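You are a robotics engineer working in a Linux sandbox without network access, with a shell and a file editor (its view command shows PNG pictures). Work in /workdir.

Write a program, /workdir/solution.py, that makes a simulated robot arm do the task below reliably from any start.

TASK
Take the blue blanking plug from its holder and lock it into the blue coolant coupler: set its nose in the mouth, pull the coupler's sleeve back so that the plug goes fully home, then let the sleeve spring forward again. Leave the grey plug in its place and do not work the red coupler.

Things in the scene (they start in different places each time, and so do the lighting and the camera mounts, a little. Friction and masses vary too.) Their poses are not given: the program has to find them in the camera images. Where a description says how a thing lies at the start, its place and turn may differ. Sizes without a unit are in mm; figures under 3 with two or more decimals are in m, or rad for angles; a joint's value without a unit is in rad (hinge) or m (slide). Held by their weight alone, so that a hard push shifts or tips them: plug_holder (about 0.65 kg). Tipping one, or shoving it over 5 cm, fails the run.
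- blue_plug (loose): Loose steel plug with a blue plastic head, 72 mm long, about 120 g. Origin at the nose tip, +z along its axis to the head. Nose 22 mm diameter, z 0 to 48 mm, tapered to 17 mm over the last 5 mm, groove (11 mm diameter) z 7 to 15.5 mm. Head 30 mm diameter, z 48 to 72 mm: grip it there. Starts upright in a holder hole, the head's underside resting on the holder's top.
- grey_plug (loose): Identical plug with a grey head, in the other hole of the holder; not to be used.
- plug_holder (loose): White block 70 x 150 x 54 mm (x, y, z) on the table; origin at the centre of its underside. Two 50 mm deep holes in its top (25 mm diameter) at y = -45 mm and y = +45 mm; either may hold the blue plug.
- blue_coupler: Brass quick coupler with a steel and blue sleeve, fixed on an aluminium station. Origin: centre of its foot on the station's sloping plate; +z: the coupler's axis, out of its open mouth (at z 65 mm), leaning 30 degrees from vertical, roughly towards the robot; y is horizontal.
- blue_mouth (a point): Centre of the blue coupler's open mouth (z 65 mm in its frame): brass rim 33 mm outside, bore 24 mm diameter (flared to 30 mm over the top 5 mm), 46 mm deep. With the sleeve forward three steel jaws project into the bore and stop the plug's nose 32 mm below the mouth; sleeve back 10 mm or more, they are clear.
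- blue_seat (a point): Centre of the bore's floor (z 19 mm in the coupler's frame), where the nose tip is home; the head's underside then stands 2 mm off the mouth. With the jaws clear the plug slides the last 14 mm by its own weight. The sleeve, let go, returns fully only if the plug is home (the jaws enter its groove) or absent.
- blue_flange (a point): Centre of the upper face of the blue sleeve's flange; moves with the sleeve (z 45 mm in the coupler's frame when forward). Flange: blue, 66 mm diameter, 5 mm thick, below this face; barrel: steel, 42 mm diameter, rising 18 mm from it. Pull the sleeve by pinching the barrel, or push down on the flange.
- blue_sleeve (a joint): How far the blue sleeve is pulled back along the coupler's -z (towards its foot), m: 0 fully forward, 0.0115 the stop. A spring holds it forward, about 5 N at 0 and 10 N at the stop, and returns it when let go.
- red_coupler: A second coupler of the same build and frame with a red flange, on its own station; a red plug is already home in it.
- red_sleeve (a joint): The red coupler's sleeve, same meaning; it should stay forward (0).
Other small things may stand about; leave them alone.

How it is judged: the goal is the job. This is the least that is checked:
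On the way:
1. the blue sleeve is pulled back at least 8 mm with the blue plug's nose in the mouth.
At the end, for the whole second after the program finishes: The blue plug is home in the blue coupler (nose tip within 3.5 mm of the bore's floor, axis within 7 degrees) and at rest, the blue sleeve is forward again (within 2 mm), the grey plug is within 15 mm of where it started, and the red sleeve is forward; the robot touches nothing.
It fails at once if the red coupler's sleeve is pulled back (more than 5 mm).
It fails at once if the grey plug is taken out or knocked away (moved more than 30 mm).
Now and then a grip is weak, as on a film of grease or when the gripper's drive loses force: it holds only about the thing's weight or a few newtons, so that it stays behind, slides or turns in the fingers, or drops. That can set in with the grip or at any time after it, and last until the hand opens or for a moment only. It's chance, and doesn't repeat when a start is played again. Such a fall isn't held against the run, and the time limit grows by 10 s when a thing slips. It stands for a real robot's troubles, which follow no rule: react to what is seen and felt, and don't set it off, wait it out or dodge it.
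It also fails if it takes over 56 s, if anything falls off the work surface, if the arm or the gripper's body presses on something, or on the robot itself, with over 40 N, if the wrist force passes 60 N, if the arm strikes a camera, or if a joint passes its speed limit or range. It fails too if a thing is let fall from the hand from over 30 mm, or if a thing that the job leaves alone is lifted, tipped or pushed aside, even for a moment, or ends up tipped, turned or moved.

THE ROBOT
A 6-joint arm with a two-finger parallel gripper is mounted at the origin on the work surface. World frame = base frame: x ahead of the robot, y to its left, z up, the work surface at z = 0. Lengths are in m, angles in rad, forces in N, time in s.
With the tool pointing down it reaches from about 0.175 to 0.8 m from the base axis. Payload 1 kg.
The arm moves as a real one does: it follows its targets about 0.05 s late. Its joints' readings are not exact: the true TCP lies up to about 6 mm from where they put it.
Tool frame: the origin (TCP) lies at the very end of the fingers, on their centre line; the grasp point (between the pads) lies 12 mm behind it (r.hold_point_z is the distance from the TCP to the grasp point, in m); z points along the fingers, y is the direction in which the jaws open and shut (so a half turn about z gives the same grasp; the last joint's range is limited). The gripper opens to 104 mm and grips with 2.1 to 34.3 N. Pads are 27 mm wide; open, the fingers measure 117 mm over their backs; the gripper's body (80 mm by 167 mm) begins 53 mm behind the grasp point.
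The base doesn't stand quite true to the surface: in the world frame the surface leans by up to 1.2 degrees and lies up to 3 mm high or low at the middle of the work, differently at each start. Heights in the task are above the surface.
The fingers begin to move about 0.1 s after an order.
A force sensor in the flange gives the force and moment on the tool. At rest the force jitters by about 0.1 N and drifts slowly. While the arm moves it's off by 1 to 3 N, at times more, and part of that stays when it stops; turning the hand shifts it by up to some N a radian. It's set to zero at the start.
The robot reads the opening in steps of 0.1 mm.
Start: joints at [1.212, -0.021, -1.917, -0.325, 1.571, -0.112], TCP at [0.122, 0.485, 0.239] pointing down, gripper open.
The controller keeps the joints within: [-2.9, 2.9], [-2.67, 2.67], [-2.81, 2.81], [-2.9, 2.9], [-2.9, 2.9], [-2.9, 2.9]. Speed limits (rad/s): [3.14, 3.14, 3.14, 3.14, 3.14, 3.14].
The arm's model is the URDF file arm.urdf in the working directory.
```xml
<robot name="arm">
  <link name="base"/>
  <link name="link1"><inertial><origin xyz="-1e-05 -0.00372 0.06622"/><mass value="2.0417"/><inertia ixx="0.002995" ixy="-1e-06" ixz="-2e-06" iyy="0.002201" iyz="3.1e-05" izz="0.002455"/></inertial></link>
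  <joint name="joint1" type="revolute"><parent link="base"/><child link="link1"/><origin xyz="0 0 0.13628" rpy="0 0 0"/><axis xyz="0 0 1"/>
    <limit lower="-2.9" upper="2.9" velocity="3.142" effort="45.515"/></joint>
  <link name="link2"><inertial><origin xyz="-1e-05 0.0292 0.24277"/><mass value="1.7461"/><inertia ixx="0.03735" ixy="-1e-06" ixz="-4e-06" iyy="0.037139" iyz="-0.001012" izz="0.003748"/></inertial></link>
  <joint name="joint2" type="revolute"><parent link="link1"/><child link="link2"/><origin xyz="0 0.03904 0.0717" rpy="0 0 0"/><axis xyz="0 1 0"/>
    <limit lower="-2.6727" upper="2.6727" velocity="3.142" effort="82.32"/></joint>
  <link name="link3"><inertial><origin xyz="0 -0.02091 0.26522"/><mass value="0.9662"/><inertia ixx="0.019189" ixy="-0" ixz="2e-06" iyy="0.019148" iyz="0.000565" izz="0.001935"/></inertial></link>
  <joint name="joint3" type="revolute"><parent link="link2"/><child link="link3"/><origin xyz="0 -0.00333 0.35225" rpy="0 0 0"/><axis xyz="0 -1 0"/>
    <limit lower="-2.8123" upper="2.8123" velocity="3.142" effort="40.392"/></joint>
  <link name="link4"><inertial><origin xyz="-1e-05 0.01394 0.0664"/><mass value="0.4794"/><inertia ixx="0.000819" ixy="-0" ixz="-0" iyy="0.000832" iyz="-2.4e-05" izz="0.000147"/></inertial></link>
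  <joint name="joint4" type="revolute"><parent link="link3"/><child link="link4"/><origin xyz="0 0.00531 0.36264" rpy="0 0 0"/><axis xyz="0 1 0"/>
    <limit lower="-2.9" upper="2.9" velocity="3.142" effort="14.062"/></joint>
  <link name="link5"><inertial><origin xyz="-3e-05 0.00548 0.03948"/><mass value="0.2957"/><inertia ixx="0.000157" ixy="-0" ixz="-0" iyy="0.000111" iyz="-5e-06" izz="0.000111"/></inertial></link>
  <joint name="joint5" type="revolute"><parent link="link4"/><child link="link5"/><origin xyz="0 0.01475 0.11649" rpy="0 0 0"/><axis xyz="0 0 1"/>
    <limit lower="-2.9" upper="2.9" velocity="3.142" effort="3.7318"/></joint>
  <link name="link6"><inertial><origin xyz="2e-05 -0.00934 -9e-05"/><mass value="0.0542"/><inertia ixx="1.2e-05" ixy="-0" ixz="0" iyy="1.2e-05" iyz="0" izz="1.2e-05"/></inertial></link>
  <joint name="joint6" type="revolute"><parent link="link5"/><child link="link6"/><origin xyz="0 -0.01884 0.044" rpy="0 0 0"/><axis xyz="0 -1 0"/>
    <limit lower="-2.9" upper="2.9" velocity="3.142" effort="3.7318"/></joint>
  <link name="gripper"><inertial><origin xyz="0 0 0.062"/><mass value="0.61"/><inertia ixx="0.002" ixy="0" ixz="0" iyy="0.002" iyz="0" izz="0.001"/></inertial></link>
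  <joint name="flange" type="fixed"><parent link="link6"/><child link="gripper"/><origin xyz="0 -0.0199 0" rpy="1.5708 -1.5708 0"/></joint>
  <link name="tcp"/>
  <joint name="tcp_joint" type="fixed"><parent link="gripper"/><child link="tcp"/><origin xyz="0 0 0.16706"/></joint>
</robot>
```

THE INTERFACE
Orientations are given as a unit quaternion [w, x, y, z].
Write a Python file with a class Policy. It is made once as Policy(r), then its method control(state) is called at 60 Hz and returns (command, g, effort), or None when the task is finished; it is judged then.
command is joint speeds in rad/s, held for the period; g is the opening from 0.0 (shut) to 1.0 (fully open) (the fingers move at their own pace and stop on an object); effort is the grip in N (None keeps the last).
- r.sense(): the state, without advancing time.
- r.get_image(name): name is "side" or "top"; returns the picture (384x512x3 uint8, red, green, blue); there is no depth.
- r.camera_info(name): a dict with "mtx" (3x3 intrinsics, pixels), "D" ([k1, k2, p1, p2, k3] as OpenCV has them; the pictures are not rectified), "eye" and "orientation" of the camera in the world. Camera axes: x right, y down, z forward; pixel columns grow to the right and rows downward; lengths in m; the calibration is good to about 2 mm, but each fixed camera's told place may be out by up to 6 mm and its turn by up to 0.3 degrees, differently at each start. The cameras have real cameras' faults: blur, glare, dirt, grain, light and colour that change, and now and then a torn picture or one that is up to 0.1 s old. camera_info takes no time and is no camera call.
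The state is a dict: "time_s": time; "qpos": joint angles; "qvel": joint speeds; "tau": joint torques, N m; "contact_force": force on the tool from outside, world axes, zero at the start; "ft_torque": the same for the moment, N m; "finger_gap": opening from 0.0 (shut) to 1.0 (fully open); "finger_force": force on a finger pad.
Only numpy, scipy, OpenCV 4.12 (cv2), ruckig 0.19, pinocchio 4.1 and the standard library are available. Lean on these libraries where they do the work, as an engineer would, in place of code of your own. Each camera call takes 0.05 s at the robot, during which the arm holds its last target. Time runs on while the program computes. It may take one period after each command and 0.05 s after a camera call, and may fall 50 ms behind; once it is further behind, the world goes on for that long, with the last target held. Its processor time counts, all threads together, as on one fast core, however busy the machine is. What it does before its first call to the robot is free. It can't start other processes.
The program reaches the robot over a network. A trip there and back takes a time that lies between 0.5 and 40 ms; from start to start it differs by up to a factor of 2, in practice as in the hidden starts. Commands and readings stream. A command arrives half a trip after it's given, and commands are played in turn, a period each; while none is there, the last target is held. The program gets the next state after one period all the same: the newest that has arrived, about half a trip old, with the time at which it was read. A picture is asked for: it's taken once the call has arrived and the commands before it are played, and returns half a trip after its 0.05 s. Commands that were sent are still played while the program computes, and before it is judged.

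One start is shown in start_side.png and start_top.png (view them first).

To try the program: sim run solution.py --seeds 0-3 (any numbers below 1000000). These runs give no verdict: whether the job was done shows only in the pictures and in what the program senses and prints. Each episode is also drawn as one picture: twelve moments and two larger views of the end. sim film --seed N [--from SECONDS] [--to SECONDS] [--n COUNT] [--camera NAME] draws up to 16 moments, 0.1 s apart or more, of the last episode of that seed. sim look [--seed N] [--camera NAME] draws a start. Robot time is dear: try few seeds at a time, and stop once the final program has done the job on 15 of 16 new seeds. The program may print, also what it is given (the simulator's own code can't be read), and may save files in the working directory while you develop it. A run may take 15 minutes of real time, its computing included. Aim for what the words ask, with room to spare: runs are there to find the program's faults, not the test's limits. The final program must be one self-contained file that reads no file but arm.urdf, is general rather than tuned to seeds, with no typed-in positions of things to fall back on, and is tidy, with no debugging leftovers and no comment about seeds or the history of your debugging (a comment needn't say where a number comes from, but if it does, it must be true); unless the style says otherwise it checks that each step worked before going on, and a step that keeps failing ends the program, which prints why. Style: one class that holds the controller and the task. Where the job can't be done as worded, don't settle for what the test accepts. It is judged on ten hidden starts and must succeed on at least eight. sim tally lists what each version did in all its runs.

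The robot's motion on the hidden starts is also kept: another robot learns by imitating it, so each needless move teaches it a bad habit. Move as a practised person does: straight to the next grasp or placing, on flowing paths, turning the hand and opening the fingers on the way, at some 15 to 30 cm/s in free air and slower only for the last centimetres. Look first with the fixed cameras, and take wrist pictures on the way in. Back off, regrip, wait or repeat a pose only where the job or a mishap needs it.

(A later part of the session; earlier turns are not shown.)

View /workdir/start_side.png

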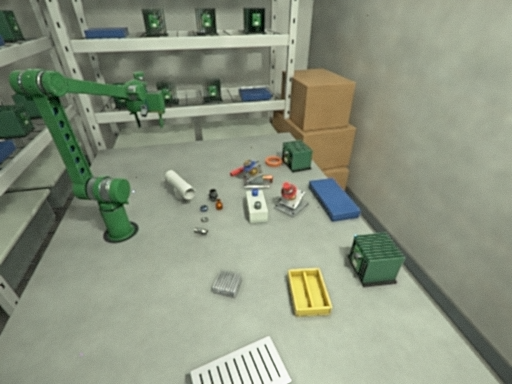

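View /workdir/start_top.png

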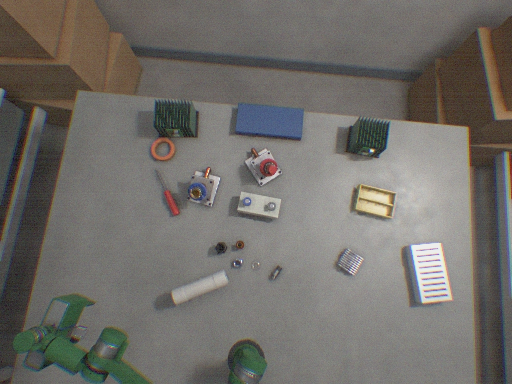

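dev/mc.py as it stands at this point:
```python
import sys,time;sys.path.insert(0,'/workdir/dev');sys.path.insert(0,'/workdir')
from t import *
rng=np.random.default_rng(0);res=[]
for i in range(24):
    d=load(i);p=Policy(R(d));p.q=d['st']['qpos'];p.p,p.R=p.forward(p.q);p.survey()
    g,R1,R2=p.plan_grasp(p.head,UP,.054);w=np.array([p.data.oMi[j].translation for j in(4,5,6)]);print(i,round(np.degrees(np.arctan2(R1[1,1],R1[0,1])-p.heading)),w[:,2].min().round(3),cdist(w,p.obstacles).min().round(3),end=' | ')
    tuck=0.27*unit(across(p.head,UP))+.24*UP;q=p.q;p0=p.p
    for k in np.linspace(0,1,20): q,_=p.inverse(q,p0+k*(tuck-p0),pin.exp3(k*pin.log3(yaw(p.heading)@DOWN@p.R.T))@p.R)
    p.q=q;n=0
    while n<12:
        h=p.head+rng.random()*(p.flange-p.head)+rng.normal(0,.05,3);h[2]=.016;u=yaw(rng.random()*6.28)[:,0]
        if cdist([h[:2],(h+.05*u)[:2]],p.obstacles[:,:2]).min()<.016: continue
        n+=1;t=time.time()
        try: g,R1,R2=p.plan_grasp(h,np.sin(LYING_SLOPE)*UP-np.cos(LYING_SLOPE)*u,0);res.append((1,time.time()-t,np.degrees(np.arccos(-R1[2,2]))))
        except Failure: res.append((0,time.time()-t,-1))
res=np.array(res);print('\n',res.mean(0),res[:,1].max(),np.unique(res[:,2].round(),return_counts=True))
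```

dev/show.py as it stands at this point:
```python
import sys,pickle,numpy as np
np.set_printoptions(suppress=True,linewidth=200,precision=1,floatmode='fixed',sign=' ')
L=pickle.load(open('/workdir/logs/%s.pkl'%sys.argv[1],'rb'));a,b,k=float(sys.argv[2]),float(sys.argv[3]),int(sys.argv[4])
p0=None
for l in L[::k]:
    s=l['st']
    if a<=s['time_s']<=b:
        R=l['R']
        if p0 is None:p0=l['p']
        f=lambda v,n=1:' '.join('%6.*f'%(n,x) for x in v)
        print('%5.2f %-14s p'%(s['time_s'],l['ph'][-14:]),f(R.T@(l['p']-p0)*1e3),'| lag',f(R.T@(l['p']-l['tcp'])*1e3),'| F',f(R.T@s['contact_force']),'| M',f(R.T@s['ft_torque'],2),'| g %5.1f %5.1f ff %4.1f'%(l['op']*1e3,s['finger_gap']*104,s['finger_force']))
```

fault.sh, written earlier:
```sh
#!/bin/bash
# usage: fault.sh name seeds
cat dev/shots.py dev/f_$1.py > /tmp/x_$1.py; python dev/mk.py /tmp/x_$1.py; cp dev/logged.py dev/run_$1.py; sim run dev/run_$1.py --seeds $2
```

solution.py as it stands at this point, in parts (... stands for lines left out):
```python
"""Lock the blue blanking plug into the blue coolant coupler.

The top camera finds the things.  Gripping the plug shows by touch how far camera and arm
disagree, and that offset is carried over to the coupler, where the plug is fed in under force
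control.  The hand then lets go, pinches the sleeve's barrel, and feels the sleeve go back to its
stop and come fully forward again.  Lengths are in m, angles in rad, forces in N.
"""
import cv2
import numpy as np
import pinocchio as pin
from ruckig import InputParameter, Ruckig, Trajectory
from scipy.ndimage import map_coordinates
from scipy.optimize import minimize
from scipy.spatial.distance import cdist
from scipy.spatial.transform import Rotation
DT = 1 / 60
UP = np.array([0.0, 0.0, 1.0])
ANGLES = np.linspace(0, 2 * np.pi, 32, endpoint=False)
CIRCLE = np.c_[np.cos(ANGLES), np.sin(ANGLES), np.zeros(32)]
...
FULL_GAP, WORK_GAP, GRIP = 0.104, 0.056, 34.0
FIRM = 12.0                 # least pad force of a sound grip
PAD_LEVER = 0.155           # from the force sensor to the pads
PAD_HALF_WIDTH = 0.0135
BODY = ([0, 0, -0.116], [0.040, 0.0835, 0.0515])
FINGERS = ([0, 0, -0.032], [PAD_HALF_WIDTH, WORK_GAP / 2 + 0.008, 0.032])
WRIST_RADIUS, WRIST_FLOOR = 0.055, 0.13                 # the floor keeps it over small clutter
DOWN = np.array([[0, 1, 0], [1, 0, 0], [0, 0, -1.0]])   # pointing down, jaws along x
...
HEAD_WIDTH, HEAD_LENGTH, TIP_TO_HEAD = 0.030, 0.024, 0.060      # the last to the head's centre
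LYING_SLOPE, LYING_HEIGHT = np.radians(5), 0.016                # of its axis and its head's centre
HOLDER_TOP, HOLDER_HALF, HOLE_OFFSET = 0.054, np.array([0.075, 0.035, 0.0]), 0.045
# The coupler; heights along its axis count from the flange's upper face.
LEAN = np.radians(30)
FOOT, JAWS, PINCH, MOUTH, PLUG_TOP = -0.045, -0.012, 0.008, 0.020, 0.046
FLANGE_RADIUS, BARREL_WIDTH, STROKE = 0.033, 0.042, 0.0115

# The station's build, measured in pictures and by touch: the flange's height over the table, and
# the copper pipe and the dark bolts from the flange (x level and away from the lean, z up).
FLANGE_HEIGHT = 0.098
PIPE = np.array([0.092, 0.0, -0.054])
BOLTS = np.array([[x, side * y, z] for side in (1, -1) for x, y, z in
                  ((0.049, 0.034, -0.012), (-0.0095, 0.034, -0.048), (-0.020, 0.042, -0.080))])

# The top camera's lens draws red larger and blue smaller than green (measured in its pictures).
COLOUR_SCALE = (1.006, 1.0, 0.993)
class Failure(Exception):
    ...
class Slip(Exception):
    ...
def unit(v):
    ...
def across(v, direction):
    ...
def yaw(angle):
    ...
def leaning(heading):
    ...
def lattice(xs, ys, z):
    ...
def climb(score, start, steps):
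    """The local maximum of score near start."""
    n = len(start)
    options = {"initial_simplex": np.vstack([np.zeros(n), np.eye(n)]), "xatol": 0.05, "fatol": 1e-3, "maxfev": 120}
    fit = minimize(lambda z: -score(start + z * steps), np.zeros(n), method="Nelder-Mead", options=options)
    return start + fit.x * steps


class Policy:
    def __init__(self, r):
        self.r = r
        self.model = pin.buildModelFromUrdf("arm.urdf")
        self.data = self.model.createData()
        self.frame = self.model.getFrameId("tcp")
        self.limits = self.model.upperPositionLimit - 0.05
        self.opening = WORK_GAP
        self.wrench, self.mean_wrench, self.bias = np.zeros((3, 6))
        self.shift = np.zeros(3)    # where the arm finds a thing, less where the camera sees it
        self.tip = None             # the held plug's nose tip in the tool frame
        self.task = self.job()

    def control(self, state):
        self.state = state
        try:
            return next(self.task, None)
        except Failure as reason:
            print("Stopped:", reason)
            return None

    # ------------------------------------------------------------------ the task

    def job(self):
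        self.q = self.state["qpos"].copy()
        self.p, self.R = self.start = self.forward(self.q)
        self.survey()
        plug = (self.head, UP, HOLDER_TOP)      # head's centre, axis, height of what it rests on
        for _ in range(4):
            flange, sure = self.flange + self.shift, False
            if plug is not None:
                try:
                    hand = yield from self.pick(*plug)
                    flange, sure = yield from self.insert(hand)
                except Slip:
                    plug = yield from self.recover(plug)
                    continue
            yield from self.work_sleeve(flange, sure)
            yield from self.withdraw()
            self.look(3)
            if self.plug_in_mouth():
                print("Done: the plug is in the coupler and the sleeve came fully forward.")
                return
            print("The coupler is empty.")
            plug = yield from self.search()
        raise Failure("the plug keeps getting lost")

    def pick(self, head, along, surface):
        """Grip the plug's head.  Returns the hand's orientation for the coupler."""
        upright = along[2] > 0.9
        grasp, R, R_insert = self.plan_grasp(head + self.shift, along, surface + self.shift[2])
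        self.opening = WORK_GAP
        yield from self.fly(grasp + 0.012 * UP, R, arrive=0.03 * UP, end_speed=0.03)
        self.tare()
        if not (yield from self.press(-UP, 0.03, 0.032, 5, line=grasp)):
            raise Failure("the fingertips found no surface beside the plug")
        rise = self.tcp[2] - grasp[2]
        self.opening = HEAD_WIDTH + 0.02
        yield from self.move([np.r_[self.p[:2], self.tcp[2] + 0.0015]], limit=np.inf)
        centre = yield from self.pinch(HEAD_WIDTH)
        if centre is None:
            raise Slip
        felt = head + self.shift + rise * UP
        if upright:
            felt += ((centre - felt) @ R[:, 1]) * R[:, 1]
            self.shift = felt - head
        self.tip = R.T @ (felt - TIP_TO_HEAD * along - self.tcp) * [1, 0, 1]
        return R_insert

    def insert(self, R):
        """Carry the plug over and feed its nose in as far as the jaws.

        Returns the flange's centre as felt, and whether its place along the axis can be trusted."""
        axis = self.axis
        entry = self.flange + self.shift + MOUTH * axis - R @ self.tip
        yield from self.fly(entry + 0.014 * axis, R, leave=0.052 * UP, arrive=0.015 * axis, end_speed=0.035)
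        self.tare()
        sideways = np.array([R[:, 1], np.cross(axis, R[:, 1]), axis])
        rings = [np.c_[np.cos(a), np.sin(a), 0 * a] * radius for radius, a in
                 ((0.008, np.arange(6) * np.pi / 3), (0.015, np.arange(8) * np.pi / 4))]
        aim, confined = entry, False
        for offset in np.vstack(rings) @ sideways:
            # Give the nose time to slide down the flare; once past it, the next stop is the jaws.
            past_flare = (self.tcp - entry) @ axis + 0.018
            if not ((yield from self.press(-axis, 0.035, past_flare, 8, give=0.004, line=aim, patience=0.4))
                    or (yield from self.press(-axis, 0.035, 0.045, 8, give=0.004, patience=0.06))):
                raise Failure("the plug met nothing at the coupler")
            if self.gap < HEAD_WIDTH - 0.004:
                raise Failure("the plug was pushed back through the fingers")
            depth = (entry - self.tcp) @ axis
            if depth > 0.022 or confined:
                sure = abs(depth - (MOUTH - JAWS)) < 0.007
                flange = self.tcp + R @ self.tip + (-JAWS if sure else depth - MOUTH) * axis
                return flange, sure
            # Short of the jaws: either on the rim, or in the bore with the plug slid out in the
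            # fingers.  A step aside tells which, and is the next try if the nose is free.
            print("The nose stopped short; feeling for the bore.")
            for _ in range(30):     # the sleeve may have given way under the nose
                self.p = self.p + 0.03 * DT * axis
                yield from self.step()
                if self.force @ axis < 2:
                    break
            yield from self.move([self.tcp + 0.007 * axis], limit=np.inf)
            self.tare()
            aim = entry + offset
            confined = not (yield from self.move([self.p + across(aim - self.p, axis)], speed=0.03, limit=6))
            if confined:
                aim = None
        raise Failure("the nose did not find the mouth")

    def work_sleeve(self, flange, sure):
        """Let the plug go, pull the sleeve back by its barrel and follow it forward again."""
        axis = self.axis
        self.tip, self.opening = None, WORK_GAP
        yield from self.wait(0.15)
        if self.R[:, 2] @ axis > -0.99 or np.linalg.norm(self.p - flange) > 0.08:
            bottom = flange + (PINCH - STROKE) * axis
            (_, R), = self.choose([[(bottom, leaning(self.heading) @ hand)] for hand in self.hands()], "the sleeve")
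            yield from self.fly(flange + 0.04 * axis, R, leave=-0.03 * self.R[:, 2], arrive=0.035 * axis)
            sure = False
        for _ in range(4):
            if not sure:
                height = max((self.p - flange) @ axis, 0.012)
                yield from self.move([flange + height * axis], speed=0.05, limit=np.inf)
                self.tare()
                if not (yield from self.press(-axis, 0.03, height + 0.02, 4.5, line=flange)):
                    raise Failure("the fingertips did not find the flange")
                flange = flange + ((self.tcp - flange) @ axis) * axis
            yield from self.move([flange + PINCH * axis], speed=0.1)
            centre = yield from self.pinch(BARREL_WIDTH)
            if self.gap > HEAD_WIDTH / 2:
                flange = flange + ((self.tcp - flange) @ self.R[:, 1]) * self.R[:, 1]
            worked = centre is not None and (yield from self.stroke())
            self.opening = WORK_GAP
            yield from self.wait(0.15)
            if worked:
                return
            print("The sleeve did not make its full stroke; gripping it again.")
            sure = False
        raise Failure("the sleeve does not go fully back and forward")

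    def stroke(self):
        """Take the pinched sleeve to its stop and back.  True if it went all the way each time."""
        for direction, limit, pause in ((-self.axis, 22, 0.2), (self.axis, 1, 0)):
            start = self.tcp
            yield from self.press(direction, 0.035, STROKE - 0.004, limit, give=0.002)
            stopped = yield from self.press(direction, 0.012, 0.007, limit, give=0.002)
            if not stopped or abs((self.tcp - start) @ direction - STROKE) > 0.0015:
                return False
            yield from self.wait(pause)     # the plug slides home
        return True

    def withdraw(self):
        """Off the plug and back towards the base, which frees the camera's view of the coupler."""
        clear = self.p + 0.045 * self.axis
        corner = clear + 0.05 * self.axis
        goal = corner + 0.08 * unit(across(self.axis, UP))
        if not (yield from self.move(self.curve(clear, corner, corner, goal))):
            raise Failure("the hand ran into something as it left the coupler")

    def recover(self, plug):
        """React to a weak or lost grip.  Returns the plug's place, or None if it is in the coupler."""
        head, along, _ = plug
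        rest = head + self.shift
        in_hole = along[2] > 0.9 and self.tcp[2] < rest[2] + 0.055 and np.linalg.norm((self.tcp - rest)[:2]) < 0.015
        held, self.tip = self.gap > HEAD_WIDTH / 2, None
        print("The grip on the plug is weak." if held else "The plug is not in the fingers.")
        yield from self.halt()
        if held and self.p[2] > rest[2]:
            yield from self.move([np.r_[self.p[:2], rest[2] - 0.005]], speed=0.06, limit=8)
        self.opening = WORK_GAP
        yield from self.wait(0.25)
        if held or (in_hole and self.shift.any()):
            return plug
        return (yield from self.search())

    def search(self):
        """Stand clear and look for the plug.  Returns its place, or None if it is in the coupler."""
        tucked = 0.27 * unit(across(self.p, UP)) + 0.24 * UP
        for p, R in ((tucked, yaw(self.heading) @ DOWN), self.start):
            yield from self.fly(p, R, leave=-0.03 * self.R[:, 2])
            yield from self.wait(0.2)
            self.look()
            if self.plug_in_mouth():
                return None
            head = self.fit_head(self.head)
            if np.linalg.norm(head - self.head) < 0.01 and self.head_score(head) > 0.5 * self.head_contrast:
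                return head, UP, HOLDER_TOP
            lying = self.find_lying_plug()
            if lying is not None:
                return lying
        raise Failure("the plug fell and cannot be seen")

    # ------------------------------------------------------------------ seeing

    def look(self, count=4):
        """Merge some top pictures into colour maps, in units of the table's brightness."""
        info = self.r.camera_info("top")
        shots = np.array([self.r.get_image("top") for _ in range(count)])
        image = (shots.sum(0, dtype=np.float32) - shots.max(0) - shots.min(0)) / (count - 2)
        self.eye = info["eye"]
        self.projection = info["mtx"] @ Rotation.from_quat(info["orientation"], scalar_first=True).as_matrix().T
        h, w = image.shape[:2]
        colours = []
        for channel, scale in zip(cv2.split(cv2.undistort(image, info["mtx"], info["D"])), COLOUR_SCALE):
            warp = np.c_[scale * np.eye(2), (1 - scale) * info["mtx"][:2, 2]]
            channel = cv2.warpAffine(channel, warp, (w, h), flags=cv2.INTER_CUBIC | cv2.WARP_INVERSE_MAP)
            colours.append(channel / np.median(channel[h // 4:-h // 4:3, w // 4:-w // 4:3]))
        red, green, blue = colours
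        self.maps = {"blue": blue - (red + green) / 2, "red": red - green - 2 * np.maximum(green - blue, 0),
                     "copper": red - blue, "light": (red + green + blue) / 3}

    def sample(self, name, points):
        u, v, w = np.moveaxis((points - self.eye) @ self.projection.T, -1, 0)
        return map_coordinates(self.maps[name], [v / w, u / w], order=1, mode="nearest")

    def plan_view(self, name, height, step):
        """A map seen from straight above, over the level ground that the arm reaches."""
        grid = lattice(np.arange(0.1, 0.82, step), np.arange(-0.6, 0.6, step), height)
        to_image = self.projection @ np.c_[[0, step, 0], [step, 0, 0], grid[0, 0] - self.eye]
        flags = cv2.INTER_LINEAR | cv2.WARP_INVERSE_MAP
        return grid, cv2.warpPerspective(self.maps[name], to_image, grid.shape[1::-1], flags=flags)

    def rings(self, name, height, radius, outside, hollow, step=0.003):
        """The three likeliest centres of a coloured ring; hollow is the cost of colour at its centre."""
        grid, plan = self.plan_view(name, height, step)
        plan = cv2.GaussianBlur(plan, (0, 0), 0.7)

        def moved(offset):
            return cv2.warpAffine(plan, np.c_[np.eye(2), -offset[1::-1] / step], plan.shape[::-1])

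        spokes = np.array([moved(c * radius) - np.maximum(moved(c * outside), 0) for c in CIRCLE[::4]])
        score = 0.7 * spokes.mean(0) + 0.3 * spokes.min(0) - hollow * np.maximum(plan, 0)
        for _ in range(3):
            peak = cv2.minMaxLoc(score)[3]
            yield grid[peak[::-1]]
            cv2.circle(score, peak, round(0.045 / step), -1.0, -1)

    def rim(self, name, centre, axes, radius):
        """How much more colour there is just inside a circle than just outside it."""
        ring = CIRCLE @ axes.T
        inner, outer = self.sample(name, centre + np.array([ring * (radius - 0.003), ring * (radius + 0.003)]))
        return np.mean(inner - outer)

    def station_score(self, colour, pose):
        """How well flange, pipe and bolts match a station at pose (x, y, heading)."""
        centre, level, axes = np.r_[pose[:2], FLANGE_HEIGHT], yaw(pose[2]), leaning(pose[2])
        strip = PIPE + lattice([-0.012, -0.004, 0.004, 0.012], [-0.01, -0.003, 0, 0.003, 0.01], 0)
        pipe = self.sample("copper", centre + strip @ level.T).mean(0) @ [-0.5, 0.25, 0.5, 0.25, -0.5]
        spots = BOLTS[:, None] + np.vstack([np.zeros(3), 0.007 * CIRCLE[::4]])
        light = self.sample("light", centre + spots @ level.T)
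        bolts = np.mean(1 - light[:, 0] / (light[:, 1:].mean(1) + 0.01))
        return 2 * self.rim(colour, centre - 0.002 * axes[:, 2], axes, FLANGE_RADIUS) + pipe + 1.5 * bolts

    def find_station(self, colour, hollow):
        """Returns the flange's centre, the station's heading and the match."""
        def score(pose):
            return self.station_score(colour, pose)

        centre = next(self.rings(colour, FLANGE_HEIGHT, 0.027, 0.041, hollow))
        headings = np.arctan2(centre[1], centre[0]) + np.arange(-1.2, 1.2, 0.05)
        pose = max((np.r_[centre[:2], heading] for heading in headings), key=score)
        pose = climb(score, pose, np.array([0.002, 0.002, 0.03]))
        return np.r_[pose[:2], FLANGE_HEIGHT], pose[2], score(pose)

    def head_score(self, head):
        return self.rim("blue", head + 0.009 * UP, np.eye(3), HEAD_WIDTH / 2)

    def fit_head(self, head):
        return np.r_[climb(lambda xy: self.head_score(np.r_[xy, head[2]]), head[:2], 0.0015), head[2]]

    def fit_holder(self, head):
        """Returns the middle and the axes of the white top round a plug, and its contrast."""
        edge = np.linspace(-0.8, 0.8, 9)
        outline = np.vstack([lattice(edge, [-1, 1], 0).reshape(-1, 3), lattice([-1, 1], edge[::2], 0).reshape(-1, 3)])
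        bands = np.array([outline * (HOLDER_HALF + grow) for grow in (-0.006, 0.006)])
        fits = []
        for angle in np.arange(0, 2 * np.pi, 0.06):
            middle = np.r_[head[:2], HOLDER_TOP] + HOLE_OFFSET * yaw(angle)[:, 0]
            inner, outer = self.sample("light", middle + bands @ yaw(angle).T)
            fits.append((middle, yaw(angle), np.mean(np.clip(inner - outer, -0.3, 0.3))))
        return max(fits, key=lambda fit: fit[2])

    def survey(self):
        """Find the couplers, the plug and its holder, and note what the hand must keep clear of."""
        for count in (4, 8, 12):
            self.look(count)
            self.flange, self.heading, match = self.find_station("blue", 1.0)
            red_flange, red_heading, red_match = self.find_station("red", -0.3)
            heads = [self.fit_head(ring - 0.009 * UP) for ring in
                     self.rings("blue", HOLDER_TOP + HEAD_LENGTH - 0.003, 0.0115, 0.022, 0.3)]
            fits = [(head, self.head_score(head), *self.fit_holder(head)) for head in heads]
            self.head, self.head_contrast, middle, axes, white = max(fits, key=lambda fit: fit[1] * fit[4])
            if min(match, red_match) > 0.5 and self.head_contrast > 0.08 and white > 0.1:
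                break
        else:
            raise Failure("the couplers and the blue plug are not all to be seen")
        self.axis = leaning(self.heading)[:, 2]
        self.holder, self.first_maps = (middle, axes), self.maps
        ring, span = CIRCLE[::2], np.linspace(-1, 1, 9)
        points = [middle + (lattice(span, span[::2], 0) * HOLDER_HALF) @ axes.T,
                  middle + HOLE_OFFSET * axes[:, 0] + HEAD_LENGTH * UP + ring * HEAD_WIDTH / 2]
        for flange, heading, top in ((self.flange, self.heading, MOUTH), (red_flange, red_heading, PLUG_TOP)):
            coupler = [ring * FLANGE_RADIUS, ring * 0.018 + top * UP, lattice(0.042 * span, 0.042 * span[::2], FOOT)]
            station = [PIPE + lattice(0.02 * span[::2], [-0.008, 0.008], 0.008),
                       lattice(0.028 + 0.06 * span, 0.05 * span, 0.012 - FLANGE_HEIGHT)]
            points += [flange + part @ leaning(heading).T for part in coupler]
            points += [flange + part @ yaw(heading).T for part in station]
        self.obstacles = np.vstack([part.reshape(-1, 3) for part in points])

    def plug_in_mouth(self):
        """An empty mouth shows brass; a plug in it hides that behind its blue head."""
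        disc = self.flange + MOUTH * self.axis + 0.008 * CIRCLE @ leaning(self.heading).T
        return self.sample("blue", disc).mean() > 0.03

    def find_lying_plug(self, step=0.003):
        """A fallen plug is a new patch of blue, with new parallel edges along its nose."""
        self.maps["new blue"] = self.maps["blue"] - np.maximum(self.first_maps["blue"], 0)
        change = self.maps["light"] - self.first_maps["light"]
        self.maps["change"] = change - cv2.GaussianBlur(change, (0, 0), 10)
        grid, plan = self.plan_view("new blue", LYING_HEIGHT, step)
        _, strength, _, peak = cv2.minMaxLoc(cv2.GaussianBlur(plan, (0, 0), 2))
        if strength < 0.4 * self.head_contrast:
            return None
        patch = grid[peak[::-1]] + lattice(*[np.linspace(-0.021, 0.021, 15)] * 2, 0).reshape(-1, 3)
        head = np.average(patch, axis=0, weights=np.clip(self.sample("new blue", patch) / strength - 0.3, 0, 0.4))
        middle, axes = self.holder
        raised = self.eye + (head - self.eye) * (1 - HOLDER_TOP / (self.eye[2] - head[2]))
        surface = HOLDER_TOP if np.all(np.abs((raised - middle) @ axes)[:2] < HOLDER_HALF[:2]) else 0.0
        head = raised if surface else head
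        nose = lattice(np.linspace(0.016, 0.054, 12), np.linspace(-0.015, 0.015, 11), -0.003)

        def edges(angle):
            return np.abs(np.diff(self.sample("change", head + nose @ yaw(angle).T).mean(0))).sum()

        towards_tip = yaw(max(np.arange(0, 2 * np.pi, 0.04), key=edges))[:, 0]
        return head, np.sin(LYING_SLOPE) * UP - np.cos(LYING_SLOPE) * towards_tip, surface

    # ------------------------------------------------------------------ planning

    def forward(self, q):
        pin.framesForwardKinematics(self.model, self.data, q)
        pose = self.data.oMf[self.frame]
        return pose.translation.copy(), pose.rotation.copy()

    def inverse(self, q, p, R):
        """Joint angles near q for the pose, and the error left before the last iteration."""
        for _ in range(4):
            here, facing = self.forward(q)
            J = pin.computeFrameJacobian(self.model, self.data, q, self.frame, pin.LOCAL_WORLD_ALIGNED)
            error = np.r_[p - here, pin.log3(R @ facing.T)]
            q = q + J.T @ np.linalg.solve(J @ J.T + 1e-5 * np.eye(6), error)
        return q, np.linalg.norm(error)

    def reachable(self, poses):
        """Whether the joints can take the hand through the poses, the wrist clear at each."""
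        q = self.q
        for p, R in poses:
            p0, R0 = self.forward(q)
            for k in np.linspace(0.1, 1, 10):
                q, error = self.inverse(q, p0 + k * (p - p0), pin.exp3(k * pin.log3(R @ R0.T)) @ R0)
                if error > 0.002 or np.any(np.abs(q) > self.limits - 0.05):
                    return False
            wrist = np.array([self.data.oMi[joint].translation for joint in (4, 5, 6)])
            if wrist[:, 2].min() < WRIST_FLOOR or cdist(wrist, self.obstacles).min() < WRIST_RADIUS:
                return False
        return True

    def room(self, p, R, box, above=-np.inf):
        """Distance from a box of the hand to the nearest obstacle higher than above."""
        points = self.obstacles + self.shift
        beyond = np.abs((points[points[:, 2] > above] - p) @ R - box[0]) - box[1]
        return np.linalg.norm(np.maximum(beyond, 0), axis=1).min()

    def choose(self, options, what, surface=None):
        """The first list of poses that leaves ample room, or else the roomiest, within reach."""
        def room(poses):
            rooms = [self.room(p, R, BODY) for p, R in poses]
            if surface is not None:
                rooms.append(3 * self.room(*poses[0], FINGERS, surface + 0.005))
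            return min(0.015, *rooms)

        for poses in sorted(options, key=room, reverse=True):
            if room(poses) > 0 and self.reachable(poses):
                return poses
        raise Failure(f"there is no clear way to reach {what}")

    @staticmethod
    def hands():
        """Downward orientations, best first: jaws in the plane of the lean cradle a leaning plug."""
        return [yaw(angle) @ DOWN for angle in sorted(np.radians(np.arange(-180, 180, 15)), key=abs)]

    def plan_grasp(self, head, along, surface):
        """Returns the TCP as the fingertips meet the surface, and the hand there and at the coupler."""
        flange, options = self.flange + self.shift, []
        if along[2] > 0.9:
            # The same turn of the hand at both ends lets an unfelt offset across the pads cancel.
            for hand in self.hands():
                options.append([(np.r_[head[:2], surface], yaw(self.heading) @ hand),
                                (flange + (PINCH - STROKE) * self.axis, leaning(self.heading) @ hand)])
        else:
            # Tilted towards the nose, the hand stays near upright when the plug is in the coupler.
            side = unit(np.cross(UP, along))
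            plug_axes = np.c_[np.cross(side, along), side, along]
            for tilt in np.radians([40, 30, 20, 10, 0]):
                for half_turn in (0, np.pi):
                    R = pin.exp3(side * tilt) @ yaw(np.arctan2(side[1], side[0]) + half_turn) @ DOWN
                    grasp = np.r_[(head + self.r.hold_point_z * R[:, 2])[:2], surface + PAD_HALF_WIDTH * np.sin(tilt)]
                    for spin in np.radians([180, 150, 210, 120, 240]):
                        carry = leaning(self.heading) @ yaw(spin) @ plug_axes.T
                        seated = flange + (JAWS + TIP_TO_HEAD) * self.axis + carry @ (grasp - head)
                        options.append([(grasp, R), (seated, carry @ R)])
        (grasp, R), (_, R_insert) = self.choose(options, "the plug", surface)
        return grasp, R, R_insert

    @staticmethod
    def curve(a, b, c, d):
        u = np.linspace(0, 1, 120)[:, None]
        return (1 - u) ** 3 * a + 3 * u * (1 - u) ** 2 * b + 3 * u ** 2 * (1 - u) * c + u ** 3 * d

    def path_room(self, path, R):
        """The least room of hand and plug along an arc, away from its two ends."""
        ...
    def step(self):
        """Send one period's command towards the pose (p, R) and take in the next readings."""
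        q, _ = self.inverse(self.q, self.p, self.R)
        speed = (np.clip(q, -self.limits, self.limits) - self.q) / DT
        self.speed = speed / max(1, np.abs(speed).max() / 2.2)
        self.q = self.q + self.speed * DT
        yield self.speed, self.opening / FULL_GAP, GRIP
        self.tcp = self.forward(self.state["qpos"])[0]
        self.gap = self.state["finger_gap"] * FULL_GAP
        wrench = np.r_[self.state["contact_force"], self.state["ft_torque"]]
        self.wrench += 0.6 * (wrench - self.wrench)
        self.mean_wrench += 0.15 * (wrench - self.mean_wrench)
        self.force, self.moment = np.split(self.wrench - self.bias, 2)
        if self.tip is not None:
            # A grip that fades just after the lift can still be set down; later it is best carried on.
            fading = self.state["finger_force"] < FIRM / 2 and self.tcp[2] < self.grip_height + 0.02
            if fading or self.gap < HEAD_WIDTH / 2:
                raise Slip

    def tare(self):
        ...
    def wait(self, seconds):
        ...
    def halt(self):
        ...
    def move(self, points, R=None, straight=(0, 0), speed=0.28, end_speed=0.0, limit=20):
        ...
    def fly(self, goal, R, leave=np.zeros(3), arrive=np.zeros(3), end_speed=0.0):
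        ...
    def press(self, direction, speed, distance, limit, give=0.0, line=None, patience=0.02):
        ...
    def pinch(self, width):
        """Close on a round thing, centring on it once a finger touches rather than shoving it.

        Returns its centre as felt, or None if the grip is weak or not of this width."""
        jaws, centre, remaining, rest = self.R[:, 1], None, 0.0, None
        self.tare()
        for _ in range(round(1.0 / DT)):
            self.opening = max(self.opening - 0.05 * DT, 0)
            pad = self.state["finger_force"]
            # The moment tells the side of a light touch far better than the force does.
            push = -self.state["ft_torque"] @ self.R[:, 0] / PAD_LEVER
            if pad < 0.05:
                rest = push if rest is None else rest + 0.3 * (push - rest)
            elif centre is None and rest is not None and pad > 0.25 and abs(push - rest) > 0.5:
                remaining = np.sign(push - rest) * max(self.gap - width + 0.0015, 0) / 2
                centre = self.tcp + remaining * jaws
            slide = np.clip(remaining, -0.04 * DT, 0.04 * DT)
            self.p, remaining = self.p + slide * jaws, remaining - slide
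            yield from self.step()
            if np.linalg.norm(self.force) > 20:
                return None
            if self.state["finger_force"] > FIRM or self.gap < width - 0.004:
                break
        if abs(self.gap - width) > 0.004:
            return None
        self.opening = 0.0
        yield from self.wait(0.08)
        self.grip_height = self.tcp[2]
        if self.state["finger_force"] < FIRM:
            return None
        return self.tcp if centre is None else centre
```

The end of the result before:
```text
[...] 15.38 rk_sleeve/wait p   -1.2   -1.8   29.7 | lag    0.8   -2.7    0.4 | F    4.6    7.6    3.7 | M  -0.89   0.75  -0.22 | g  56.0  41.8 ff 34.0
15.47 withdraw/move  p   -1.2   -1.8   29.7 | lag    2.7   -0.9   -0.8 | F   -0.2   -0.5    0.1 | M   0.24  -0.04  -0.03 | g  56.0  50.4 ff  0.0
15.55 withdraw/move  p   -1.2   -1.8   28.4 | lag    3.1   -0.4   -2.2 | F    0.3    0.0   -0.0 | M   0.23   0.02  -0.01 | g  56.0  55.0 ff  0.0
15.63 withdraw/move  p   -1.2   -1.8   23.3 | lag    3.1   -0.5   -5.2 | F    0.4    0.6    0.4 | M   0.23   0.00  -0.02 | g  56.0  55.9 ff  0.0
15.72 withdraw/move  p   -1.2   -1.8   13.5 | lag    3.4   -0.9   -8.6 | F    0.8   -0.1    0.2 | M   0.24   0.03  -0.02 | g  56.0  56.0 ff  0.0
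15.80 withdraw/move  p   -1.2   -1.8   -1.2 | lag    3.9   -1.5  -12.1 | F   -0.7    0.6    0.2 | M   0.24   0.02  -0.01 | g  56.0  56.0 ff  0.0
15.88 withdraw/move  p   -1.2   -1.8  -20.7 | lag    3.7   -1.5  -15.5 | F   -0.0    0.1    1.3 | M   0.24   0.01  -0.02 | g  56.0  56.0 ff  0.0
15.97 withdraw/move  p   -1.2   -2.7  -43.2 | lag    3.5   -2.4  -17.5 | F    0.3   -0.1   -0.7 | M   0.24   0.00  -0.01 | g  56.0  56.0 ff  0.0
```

```bash
cd /workdir; python - <<'E'
import pickle,glob,numpy as np,os
for f in sorted(glob.glob('logs/*'),key=os.path.getmtime):
    L=pickle.load(open(f,'rb'))
    c=[l for l in L if l['ph'] in('carry',) or l['ph'].startswith('insert/fly')]
    ff=np.array([l['st']['finger_force'] for l in c]);lo=np.where(ff<30)[0]
    # axial force noise while creeping in free air
    t=[l for l in L if l['ph'] in('touch','pick/press')][:20]
    n=max(abs(l['st']['contact_force'][2]-l['bias'][2]) for l in t[:14])
    print(f,len(c),ff.min().round(1),len(lo),lo[:1],'creep noise',round(n,1))
E
python - <<'E'
s=open('/workdir/solution.py').read()
def rep(a,b):
    global s
    assert s.count(a)==1,a
    s=s.replace(a,b)
a=s.index("    def plan_grasp(");b=s.index("    @staticmethod\n    def curve")
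s=s[:a]+'''    def plan_grasp(self, head, along, surface):
        """Returns the TCP as the fingertips meet the surface, and the hand there and at the coupler."""
        flange, options = self.flange + self.shift, []
        if along[2] > 0.9:
            # The same turn of the hand at both ends lets an unfelt offset across the pads cancel.
            for hand in self.hands():
                options.append([(np.r_[head[:2], surface], yaw(self.heading) @ hand),
                                (flange + (PINCH - STROKE) * self.axis, leaning(self.heading) @ hand)])
        else:
            # Tilted towards the nose, the hand stays near upright when the plug is in the coupler.
            # Where room is short it comes in askew, and the closing pads square the plug up.
            for skew, tilt, half_turn in product(np.radians([0, 20, -20]), np.radians([40, 30, 20, 10, 0]), (0, np.pi)):
                squared = yaw(skew) @ along
                side = unit(np.cross(UP, squared))
                R = pin.exp3(side * tilt) @ yaw(np.arctan2(side[1], side[0]) + half_turn) @ DOWN
                grasp = np.r_[(head + self.r.hold_point_z * R[:, 2])[:2], surface + PAD_HALF_WIDTH * np.sin(tilt)]
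                for spin in np.radians([180, 140, 220, 100, 260]):
                    carry = leaning(self.heading) @ yaw(spin) @ np.array([np.cross(side, squared), side, squared])
                    seated = flange + (JAWS + TIP_TO_HEAD) * self.axis + carry @ (grasp - head)
                    options.append([(grasp, R), (seated, carry @ R)])
        (grasp, R), (_, R_insert) = self.choose(options, "the plug", surface)
        return grasp, R, R_insert

'''+s[b:]
rep("import cv2\n","from itertools import product\n\nimport cv2\n")
rep("self.tip = R.T @ (felt - TIP_TO_HEAD * along - self.tcp) * [1, 0, 1]","self.tip = (R.T @ (felt - self.tcp) - TIP_TO_HEAD * R_insert.T @ self.axis) * [1, 0, 1]")
rep('''        for poses in sorted(options, key=room, reverse=True):
            if room(poses) > 0 and self.reachable(poses):''','''        for clear, poses in sorted(((room(poses), poses) for poses in options), key=lambda option: -option[0]):
            if clear > 0.002 and self.reachable(poses):''')
a=s.index("    def recover(");b=s.index("    def search(")
s=s[:a]+'''    def recover(self, plug):
        """React to a weak or lost grip.  Returns the plug's place, or None if it is in the coupler."""
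        lifted, self.tip = self.tip is not None, None
        lost_at = self.tcp - self.grip_place
        print("The plug is slipping." if self.gap > HEAD_WIDTH / 2 else "The plug is not in the fingers.")
        yield from self.halt()
        held = self.gap > HEAD_WIDTH / 2
        if held and lifted:
            yield from self.press(-UP, 0.035, self.tcp[2] - self.grip_place[2], 6, line=self.grip_place)
        self.opening = WORK_GAP
        yield from self.wait(0.25)
        # Lost while its nose was still in the hole, it has slid back to where it stood.
        in_hole = lifted and lost_at[2] < TIP_TO_HEAD + 0.005 and np.linalg.norm(lost_at[:2]) < 0.015
        if plug[1][2] > 0.9 and (held or in_hole):
            return plug
        return (yield from self.search())

'''+s[b:]
rep("        self.grip_height = self.tcp[2]\n","")
rep("""        if centre is None:
            raise Slip""","""        self.grip_place = self.tcp
        if centre is None:
            raise Slip""")
rep('''            # A grip that fades just after the lift can still be set down; later it is best carried on.
            fading = self.state["finger_force"] < FIRM / 2 and self.tcp[2] < self.grip_height + 0.02
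            if fading or self.gap < HEAD_WIDTH / 2:''','''            # The pad force sags as the plug slides.  Early in the lift it can be set down again;
            # later the nearest safe place for it is the coupler.
            sliding = self.state["finger_force"] < 0.6 * GRIP and np.linalg.norm(self.tcp - self.grip_place) < 0.03
            if sliding or self.gap < HEAD_WIDTH / 2:''')
open('/workdir/solution.py','w').write(s)
E
python dev/mc.py | tail -1
```

```text
logs/0.pkl 120 34.0 0 [] creep noise 0.6
logs/1.pkl 118 33.9 0 [] creep noise 0.9
logs/2.pkl 102 34.0 0 [] creep noise 1.1
logs/3.pkl 108 34.0 0 [] creep noise 1.1
logs/4.pkl 92 34.0 0 [] creep noise 1.0
logs/5.pkl 92 18.2 87 [5] creep noise 0.8
logs/6.pkl 82 34.0 0 [] creep noise 0.7
logs/7.pkl 83 34.0 0 [] creep noise 0.8
logs/8.pkl 93 34.0 0 [] creep noise 0.7
logs/9.pkl 107 34.0 0 [] creep noise 0.5
 [0.59027778 0.02307376 8.47916667] 0.08276200294494629 (array([-1.,  0., 10., 20., 30., 40.]), array([118,  66,  31,  26,  15,  32]))
Traceback (most recent call last):
  File "<stdin>", line 9, in <module>
ValueError: zero-size array to reduction operation minimum which has no identity
```

```bash
cd /workdir; python - <<'E'
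import pickle,glob,numpy as np,os
for f in sorted(glob.glob('logs/*'),key=os.path.getmtime)[10:]:
    L=pickle.load(open(f,'rb'))
    c=[l for l in L if 'insert/fly' in l['ph']]
    ff=np.array([l['st']['finger_force'] for l in c]);lo=np.where(ff<30)[0]
    print(f,len(c),ff.min().round(1),len(lo),lo[:1])
E
python dev/show.py 5 5.0 9.3 4 | cut -c1-45,70-200; sim run --help >/dev/null
```

```text
logs/14050636.pkl 85 34.0 0 []
logs/14050701.pkl 81 34.0 0 []
logs/14079305.pkl 112 0.0 11 [20]
logs/14152496.pkl 83 0.0 21 [62]
logs/14188085.pkl 96 33.9 0 []
logs/14209973.pkl 84 34.0 0 []
logs/14247958.pkl 88 7.7 6 [43]
logs/14408541.pkl 89 34.0 0 []
logs/14425579.pkl 85 0.0 21 [64]
logs/14445796.pkl 303 0.0 21 [64]
logs/14446240.pkl 215 0.0 21 [62]
logs/14467304.pkl 244 0.0 45 [65]
 5.02 close          p    0.0    0.0    0.0 |3 | F    0.1   -0.5    0.8 | M   0.06  -0.02  -0.00 | g  22.5  30.4 ff  0.0
 5.08 close          p    0.0    0.0    0.0 |3 | F   -0.1    0.6    1.2 | M  -0.03  -0.01   0.00 | g   0.0  29.4 ff 34.0
 5.15 carry          p    0.0   -0.0   -0.0 |2 | F   -0.2    0.5    0.8 | M  -0.03   0.00   0.01 | g   0.0  29.4 ff 34.0
 5.22 carry          p    0.0   -0.0   -0.8 |5 | F   -0.2    0.3    1.2 | M  -0.01   0.01   0.00 | g   0.0  29.5 ff 28.1
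 5.28 carry          p    0.0   -0.0   -3.8 |1 | F   -0.1    0.4    1.7 | M   0.02  -0.01  -0.01 | g   0.0  29.7 ff 18.7
 5.35 carry          p    0.0   -0.0   -9.8 |6 | F    0.1    0.2    2.3 | M  -0.00   0.01   0.01 | g   0.0  29.7 ff 18.2
 5.42 carry          p    0.0   -0.0  -18.8 |4 | F    0.5   -0.9    2.7 | M  -0.07   0.02  -0.00 | g   0.0  29.7 ff 18.2
 5.48 carry          p    0.0   -0.0  -30.9 |3 | F    0.4   -0.7    2.7 | M  -0.01   0.01   0.01 | g   0.0  29.7 ff 18.2
 5.55 carry          p    0.0   -0.0  -46.1 |1 | F   -0.1   -0.8    2.2 | M  -0.02   0.01   0.00 | g   0.0  29.7 ff 18.2
 5.62 carry          p    0.8    0.1  -63.6 |3 | F   -0.2   -0.1    1.7 | M   0.02  -0.01   0.01 | g   0.0  29.7 ff 18.2
 5.68 carry          p    5.0    1.5  -81.6 |3 | F   -0.1    1.4    2.8 | M   0.00  -0.00   0.01 | g   0.0  29.7 ff 18.2
 5.75 carry          p   12.6    5.2  -98.3 |5 | F   -2.3    1.5    1.4 | M  -0.02  -0.17   0.00 | g   0.0  29.7 ff 18.2
 5.82 carry          p   23.0   11.6 -113.3 |2 | F   -0.9    0.5    2.6 | M   0.04  -0.06   0.01 | g   0.0  29.7 ff 18.2
 5.88 carry          p   35.5   20.6 -125.9 |8 | F   -2.8    1.6    1.1 | M   0.08  -0.03  -0.01 | g   0.0  29.7 ff 18.2
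 5.95 carry          p   49.8   31.8 -135.7 |9 | F   -1.1   -1.2    1.8 | M   0.15   0.03   0.01 | g   0.0  29.7 ff 18.2
 6.02 carry          p   65.6   44.5 -142.3 |8 | F   -0.7   -0.9    0.9 | M   0.19  -0.01   0.01 | g   0.0  29.7 ff 18.2
 6.08 carry          p   82.6   57.7 -145.1 |9 | F   -1.7   -2.4   -0.4 | M   0.30  -0.03  -0.01 | g   0.0  29.7 ff 18.2
 6.15 carry          p  100.5   70.2 -143.4 |9 | F    0.5   -1.5   -0.2 | M   0.26  -0.03   0.00 | g   0.0  29.7 ff 18.2
 6.22 carry          p  117.8   80.5 -135.8 |8 | F    0.2   -1.2   -0.7 | M   0.37   0.05   0.01 | g   0.0  29.7 ff 18.2
 6.28 carry          p  130.3   86.9 -122.5 |7 | F   -0.4   -1.0   -0.8 | M   0.33   0.08   0.01 | g   0.0  29.7 ff 18.2
 6.35 carry          p  136.1   89.5 -108.6 |6 | F    3.0   -1.3   -1.0 | M   0.33   0.13  -0.00 | g   0.0  29.7 ff 18.2
 6.42 carry          p  138.0   90.0  -97.5 |1 | F    0.2   -1.3    0.5 | M   0.36   0.07  -0.01 | g   0.0  29.7 ff 18.2
 6.48 carry          p  138.3   90.0  -89.6 |9 | F    1.2   -0.4    0.0 | M   0.38   0.06  -0.00 | g   0.0  29.7 ff 18.2
 6.55 carry          p  138.3   90.0  -84.6 |1 | F    0.0   -0.2    1.1 | M   0.37   0.00  -0.01 | g   0.0  29.7 ff 18.2
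 6.62 carry          p  138.3   90.0  -81.9 |1 | F   -1.0   -1.2    0.7 | M   0.35  -0.00   0.01 | g   0.0  29.7 ff 18.2
 6.68 insert         p  138.2   90.0  -79.8 |5 | F   -0.1   -1.2    0.5 | M   0.36  -0.00   0.01 | g   0.0  29.7 ff 18.2
 6.75 insert         p  138.1   89.8  -77.8 |6 | F    0.4   -0.2    0.3 | M   0.35  -0.00   0.00 | g   0.0  29.7 ff 18.2
 6.82 insert         p  138.0   89.6  -75.8 |5 | F    0.5    0.3   -0.0 | M   0.35  -0.01   0.00 | g   0.0  29.7 ff 18.2
 6.88 insert         p  137.9   89.4  -73.8 |3 | F   -0.0    0.0   -0.4 | M   0.37  -0.01  -0.00 | g   0.0  29.7 ff 18.2
 6.95 insert         p  138.0   89.2  -71.5 |4 | F    0.0   -0.6   -0.2 | M   0.35   0.01  -0.00 | g   0.0  29.7 ff 18.2
 7.02 insert         p  138.0   89.1  -69.2 |3 | F   -0.2   -0.3   -0.2 | M   0.36   0.01   0.00 | g   0.0  29.7 ff 18.2
 7.08 insert         p  138.0   89.1  -66.8 |1 | F   -0.1   -0.8   -0.4 | M   0.36   0.01  -0.00 | g   0.0  29.7 ff 18.2
 7.15 insert         p  138.0   89.0  -64.5 |1 | F    0.2    0.0   -0.3 | M   0.36   0.00  -0.01 | g   0.0  29.7 ff 18.2
 7.22 insert         p  138.1   89.0  -62.2 |0 | F    0.1   -0.8   -0.3 | M   0.35  -0.00   0.00 | g   0.0  29.7 ff 18.2
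 7.28 insert         p  138.1   89.0  -59.8 |9 | F   -0.5   -0.9   -0.9 | M   0.42   0.03   0.01 | g   0.0  29.7 ff 18.2
 7.35 insert         p  138.1   88.9  -57.5 |9 | F    0.1   -1.7   -0.4 | M   0.44   0.01  -0.02 | g   0.0  29.7 ff 18.2
 7.42 insert         p  138.1   88.9  -55.2 |9 | F   -0.3   -0.8    0.0 | M   0.44  -0.00  -0.01 | g   0.0  29.7 ff 18.2
 7.48 insert         p  138.1   89.0  -52.8 |9 | F   -0.2   -1.2   -0.1 | M   0.44  -0.01   0.00 | g   0.0  29.7 ff 18.2
 7.55 insert         p  138.1   89.0  -50.5 |9 | F   -0.5   -1.3   -1.1 | M   0.53  -0.02   0.02 | g   0.0  29.7 ff 18.2
 7.62 insert         p  138.1   89.1  -48.2 |8 | F   -0.7   -1.0   -0.6 | M   0.52  -0.01   0.00 | g   0.0  29.7 ff 18.2
 7.68 insert         p  138.0   89.0  -45.8 |8 | F   -0.9   -1.4   -0.2 | M   0.56  -0.02   0.01 | g   0.0  29.7 ff 18.2
 7.75 insert         p  138.0   88.9  -43.5 |8 | F   -0.3   -2.0    0.2 | M   0.57  -0.03   0.00 | g   0.0  29.7 ff 18.2
 7.82 insert         p  138.0   88.7  -41.2 |8 | F   -0.3   -1.9   -0.8 | M   0.55  -0.01  -0.00 | g   0.0  29.7 ff 18.2
 7.88 insert         p  137.9   88.5  -38.8 |0 | F   -1.4   -2.3   -2.6 | M   0.65  -0.06   0.00 | g   0.0  29.7 ff 18.2
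 7.95 insert         p  137.7   88.0  -36.6 |4 | F   -0.7   -2.8   -3.6 | M   0.75  -0.02   0.01 | g   0.0  29.7 ff 18.2
 8.02 insert         p  137.6   87.8  -34.5 |5 | F   -0.4   -1.7   -3.5 | M   0.64  -0.02   0.00 | g   0.0  29.7 ff 18.2
 8.08 insert         p  137.5   87.3  -33.5 |9 | F   -1.8   -6.8  -14.0 | M   1.62  -0.40   0.01 | g   0.0  29.4 ff 34.0
 8.15 insert         p  137.1   85.7  -34.7 |7 | F   -1.7   -5.6  -12.1 | M   1.49  -0.36   0.00 | g   0.0  29.4 ff 34.0
 8.22 insert         p  136.9   85.3  -34.1 |5 | F   -0.2   -0.4   -2.7 | M   0.28   0.01   0.00 | g   0.0  29.4 ff 34.0
 8.28 insert         p  136.9   85.2  -32.5 |9 | F   -0.9   -3.0   -9.2 | M   0.83  -0.11  -0.00 | g   0.0  29.4 ff 34.0
 8.35 insert         p  136.7   84.6  -33.6 |8 | F   -0.7   -3.5  -11.4 | M   0.99  -0.17   0.01 | g   0.0  29.4 ff 34.0
 8.42 open           p  136.7   84.4  -34.0 |5 | F    0.2    0.5   -4.5 | M   0.14   0.10  -0.00 | g  56.0  29.4 ff 34.0
 8.48 open           p  136.7   84.4  -34.0 |5 | F    0.2    0.8   -5.3 | M   0.13   0.09   0.00 | g  56.0  29.4 ff 34.0
 8.55 open           p  136.7   84.4  -34.0 |1 | F    0.2   -0.4    0.6 | M   0.30  -0.01  -0.00 | g  56.0  35.7 ff  0.0
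 8.62 down           p  136.7   84.4  -34.0 |7 | F   -0.2   -0.1   -0.7 | M   0.23   0.03  -0.00 | g  56.0  49.6 ff  0.0
 8.68 down           p  136.7   84.6  -33.2 |3 | F   -0.1    0.2   -0.9 | M   0.24   0.00  -0.01 | g  56.0  54.5 ff  0.0
 8.75 down           p  136.9   85.1  -30.4 |3 | F   -0.1    0.2   -0.6 | M   0.23  -0.01  -0.00 | g  56.0  55.6 ff  0.0
 8.82 down           p  137.1   86.0  -25.3 |2 | F   -0.7    0.3   -1.3 | M   0.24  -0.01   0.01 | g  56.0  55.9 ff  0.0
 8.88 down           p  137.4   87.2  -19.2 |3 | F   -0.2   -0.4   -1.3 | M   0.23  -0.00  -0.01 | g  56.0  56.0 ff  0.0
 8.95 down           p  137.7   88.2  -13.4 |9 | F   -0.3   -1.0   -1.1 | M   0.22  -0.00   0.00 | g  56.0  56.0 ff  0.0
 9.02 down           p  137.9   89.0   -9.3 |1 | F   -0.6   -0.7   -1.5 | M   0.21  -0.00   0.01 | g  56.0  56.0 ff  0.0
 9.08 down           p  138.0   89.3   -7.7 |7 | F   -0.1   -0.1   -0.6 | M   0.22  -0.00  -0.00 | g  56.0  56.0 ff  0.0
 9.15 down           p  138.0   89.3   -7.5 |5 | F   -0.7    0.1   -0.6 | M   0.22   0.01  -0.00 | g  56.0  56.0 ff  0.0
 9.22 pinch          p  138.0   89.3   -7.5 |5 | F   -0.4   -0.3   -0.6 | M   0.23   0.00  -0.00 | g  52.7  56.0 ff  0.0
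 9.28 pinch          p  138.0   89.3   -7.5 |6 | F   -0.5   -0.1   -0.8 | M   0.23   0.02  -0.01 | g  49.3  55.7 ff  0.0
```

```bash
cd /workdir; python - <<'E'
s=open('/workdir/solution.py').read()
def rep(a,b):
    global s
    assert s.count(a)==1,a
    s=s.replace(a,b)
rep('''        yield from self.fly(grasp + 0.012 * UP, R, arrive=0.03 * UP, end_speed=0.03)
''','''        if np.linalg.norm(self.p - grasp) > 0.015:
            yield from self.fly(grasp + 0.012 * UP, R, arrive=0.03 * UP, end_speed=0.03)
''')
rep("self.grip_place = self.tcp\n","self.grip_place, self.sagged = self.tcp, False\n")
rep('''            sliding = self.state["finger_force"] < 0.6 * GRIP and np.linalg.norm(self.tcp - self.grip_place) < 0.03
            if sliding or self.gap < HEAD_WIDTH / 2:''','''            self.sagged |= self.state["finger_force"] < 0.7 * GRIP
            early = np.linalg.norm(self.tcp - self.grip_place) < 0.03
            if (self.sagged and early and self.attempt < 2) or self.gap < HEAD_WIDTH / 2:''')
rep("            # The pad force sags as the plug slides.  Early in the lift it can be set down again;\n            # later the nearest safe place for it is the coupler.",
    "            # The pad force sags when the grip is weak.  Early in the lift the plug can be set down\n            # and gripped anew; later the nearest safe place for it is the coupler.")
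rep("        for _ in range(4):\n            flange, sure","        for self.attempt in range(5):\n            flange, sure")
rep('''            if self.gap < HEAD_WIDTH - 0.004:
                raise Failure("the plug was pushed back through the fingers")
''','')
rep('''                sure = abs(depth - (MOUTH - JAWS)) < 0.007
                flange = self.tcp + R @ self.tip + (-JAWS if sure else depth - MOUTH) * axis
''','''                sure = abs(depth - (MOUTH - JAWS)) < 0.007 and not self.sagged
                nose = self.tcp + across(self.p - self.tcp, axis) + R @ self.tip
                flange = nose + (-JAWS if sure else depth - MOUTH) * axis
''')
rep("FLANGE_HEIGHT = 0.098","FLANGE_HEIGHT = 0.099")
rep("The plug is slipping.","The grip on the plug is weak.")
open('/workdir/solution.py','w').write(s)
E
cat > dev/f_mouth.py <<'E'
_P3=Policy
class Policy(_P3):
    n=0
    def control(s,st):
        out=super().control(st)
        if out and s.tip is not None and s.n<14:
            if s.n or np.linalg.norm(s.tcp+s.R@s.tip-s.flange-s.shift-MOUTH*s.axis+.008*s.axis)<.005:
                s.n+=1;return out[0],0.36 if s.n<5 else 0,out[2]
        return out
    def press(s,*a,**k):
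        if 0<s.n<100 and s.tip is not None:
            s.n=100;s.opening=0.04;yield from s.wait(.4);s.gap=0.;s.opening=WORK_GAP;s.tip=None;s.plain=True
            yield from s.move([s.p+.05*s.axis]);s.opening=0;yield from s.wait(.6);s.tip=np.zeros(3);raise Slip
        return (yield from super().press(*a,**k))
E
cat > dev/f_late.py <<'E'
_P3=Policy
class Policy(_P3):
    def control(s,st):
        out=super().control(st)
        if out and s.tip is not None and np.linalg.norm(s.tcp-s.grip_place)>.06: return out[0],out[1],2.1
        return out
E
dev/fault.sh weak 7;dev/fault.sh mouth 11; dev/fault.sh late 12; dev/fault.sh drop 17;  dev/fault.sh rim 13
```

```text
seed 7: ran (17.81 s)
  peaks (forces smoothed over 0.04 s; joint_speed as a share of its limit): {'wrist_N': 21.39, 'joint_speed': 0.48}
  printed:
    The grip on the plug is weak.
    t 9.1 shift [ 2.9 -0.4 -0. ] tip [ 0.2  0.  51.5] nose err (coupler) [-0.6 -0.8 -0.5] True
    The sleeve did not make its full stroke; gripping it again.
    mouth blue 0.30
    Done: the plug is in the coupler and the sleeve came fully forward.
    /workdir/logs/14655822.pkl
seed 7 drawn, picture: /workdir/pics/film_48_7.png
1 run
seed 11: ran (18.62 s)
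  peaks (forces smoothed over 0.04 s; joint_speed as a share of its limit): {'wrist_N': 18.85, 'joint_speed': 0.45}
  printed:
    The plug is not in the fingers.
    mouth blue 0.18
    mouth blue 0.22
    Done: the plug is in the coupler and the sleeve came fully forward.
    /workdir/logs/14688540.pkl
seed 11 drawn, picture: /workdir/pics/film_49_11.png
1 run
seed 12: ran (15.04 s, 0.05 s of it while the program computed)
  peaks (forces smoothed over 0.04 s; joint_speed as a share of its limit): {'wrist_N': 20.36, 'joint_speed': 0.51}
  printed:
    t 8.6 shift [-0.9  0.2  0.9] tip [-0.5  0.  50.5] nose err (coupler) [  1.3  -1.5 -18.2] False
    mouth blue 0.28
    Done: the plug is in the coupler and the sleeve came fully forward.
    /workdir/logs/14714582.pkl
seed 12 drawn, picture: /workdir/pics/film_50_12.png
1 run
seed 17: ran (10.41 s)
  peaks (forces smoothed over 0.04 s; joint_speed as a share of its limit): {'wrist_N': 8.17, 'joint_speed': 0.39}
  printed:
    The plug is not in the fingers.
    mouth blue -0.31
    lying (array([0.55309367, 0.17675552, 0.016     ]), array([0.38094178, 0.92048207, 0.08715574]), 0.0)
    Stopped: there is no clear way to reach the plug
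    /workdir/logs/14729708.pkl
seed 17 drawn, picture: /workdir/pics/film_51_17.png
1 run
seed 13: ran (22.07 s, 0.07 s of it while the program computed)
  peaks (forces smoothed over 0.04 s; joint_speed as a share of its limit): {'wrist_N': 19.74, 'joint_speed': 0.47}
  printed:
    The nose stopped short; feeling for the bore.
    The nose stopped short; feeling for the bore.
    The nose stopped short; feeling for the bore.
    The nose stopped short; feeling for the bore.
    The nose stopped short; feeling for the bore.
    t 16.3 shift [-4.4 10.7 -3.9] tip [ 0.9 -0.  49.8] nose err (coupler) [ 4.3 -8.3  0. ] True
    mouth blue 0.25
    Done: the plug is in the coupler and the sleeve came fully forward.
    /workdir/logs/14762429.pkl
seed 13 drawn, picture: /workdir/pics/film_52_13.png
1 run
```

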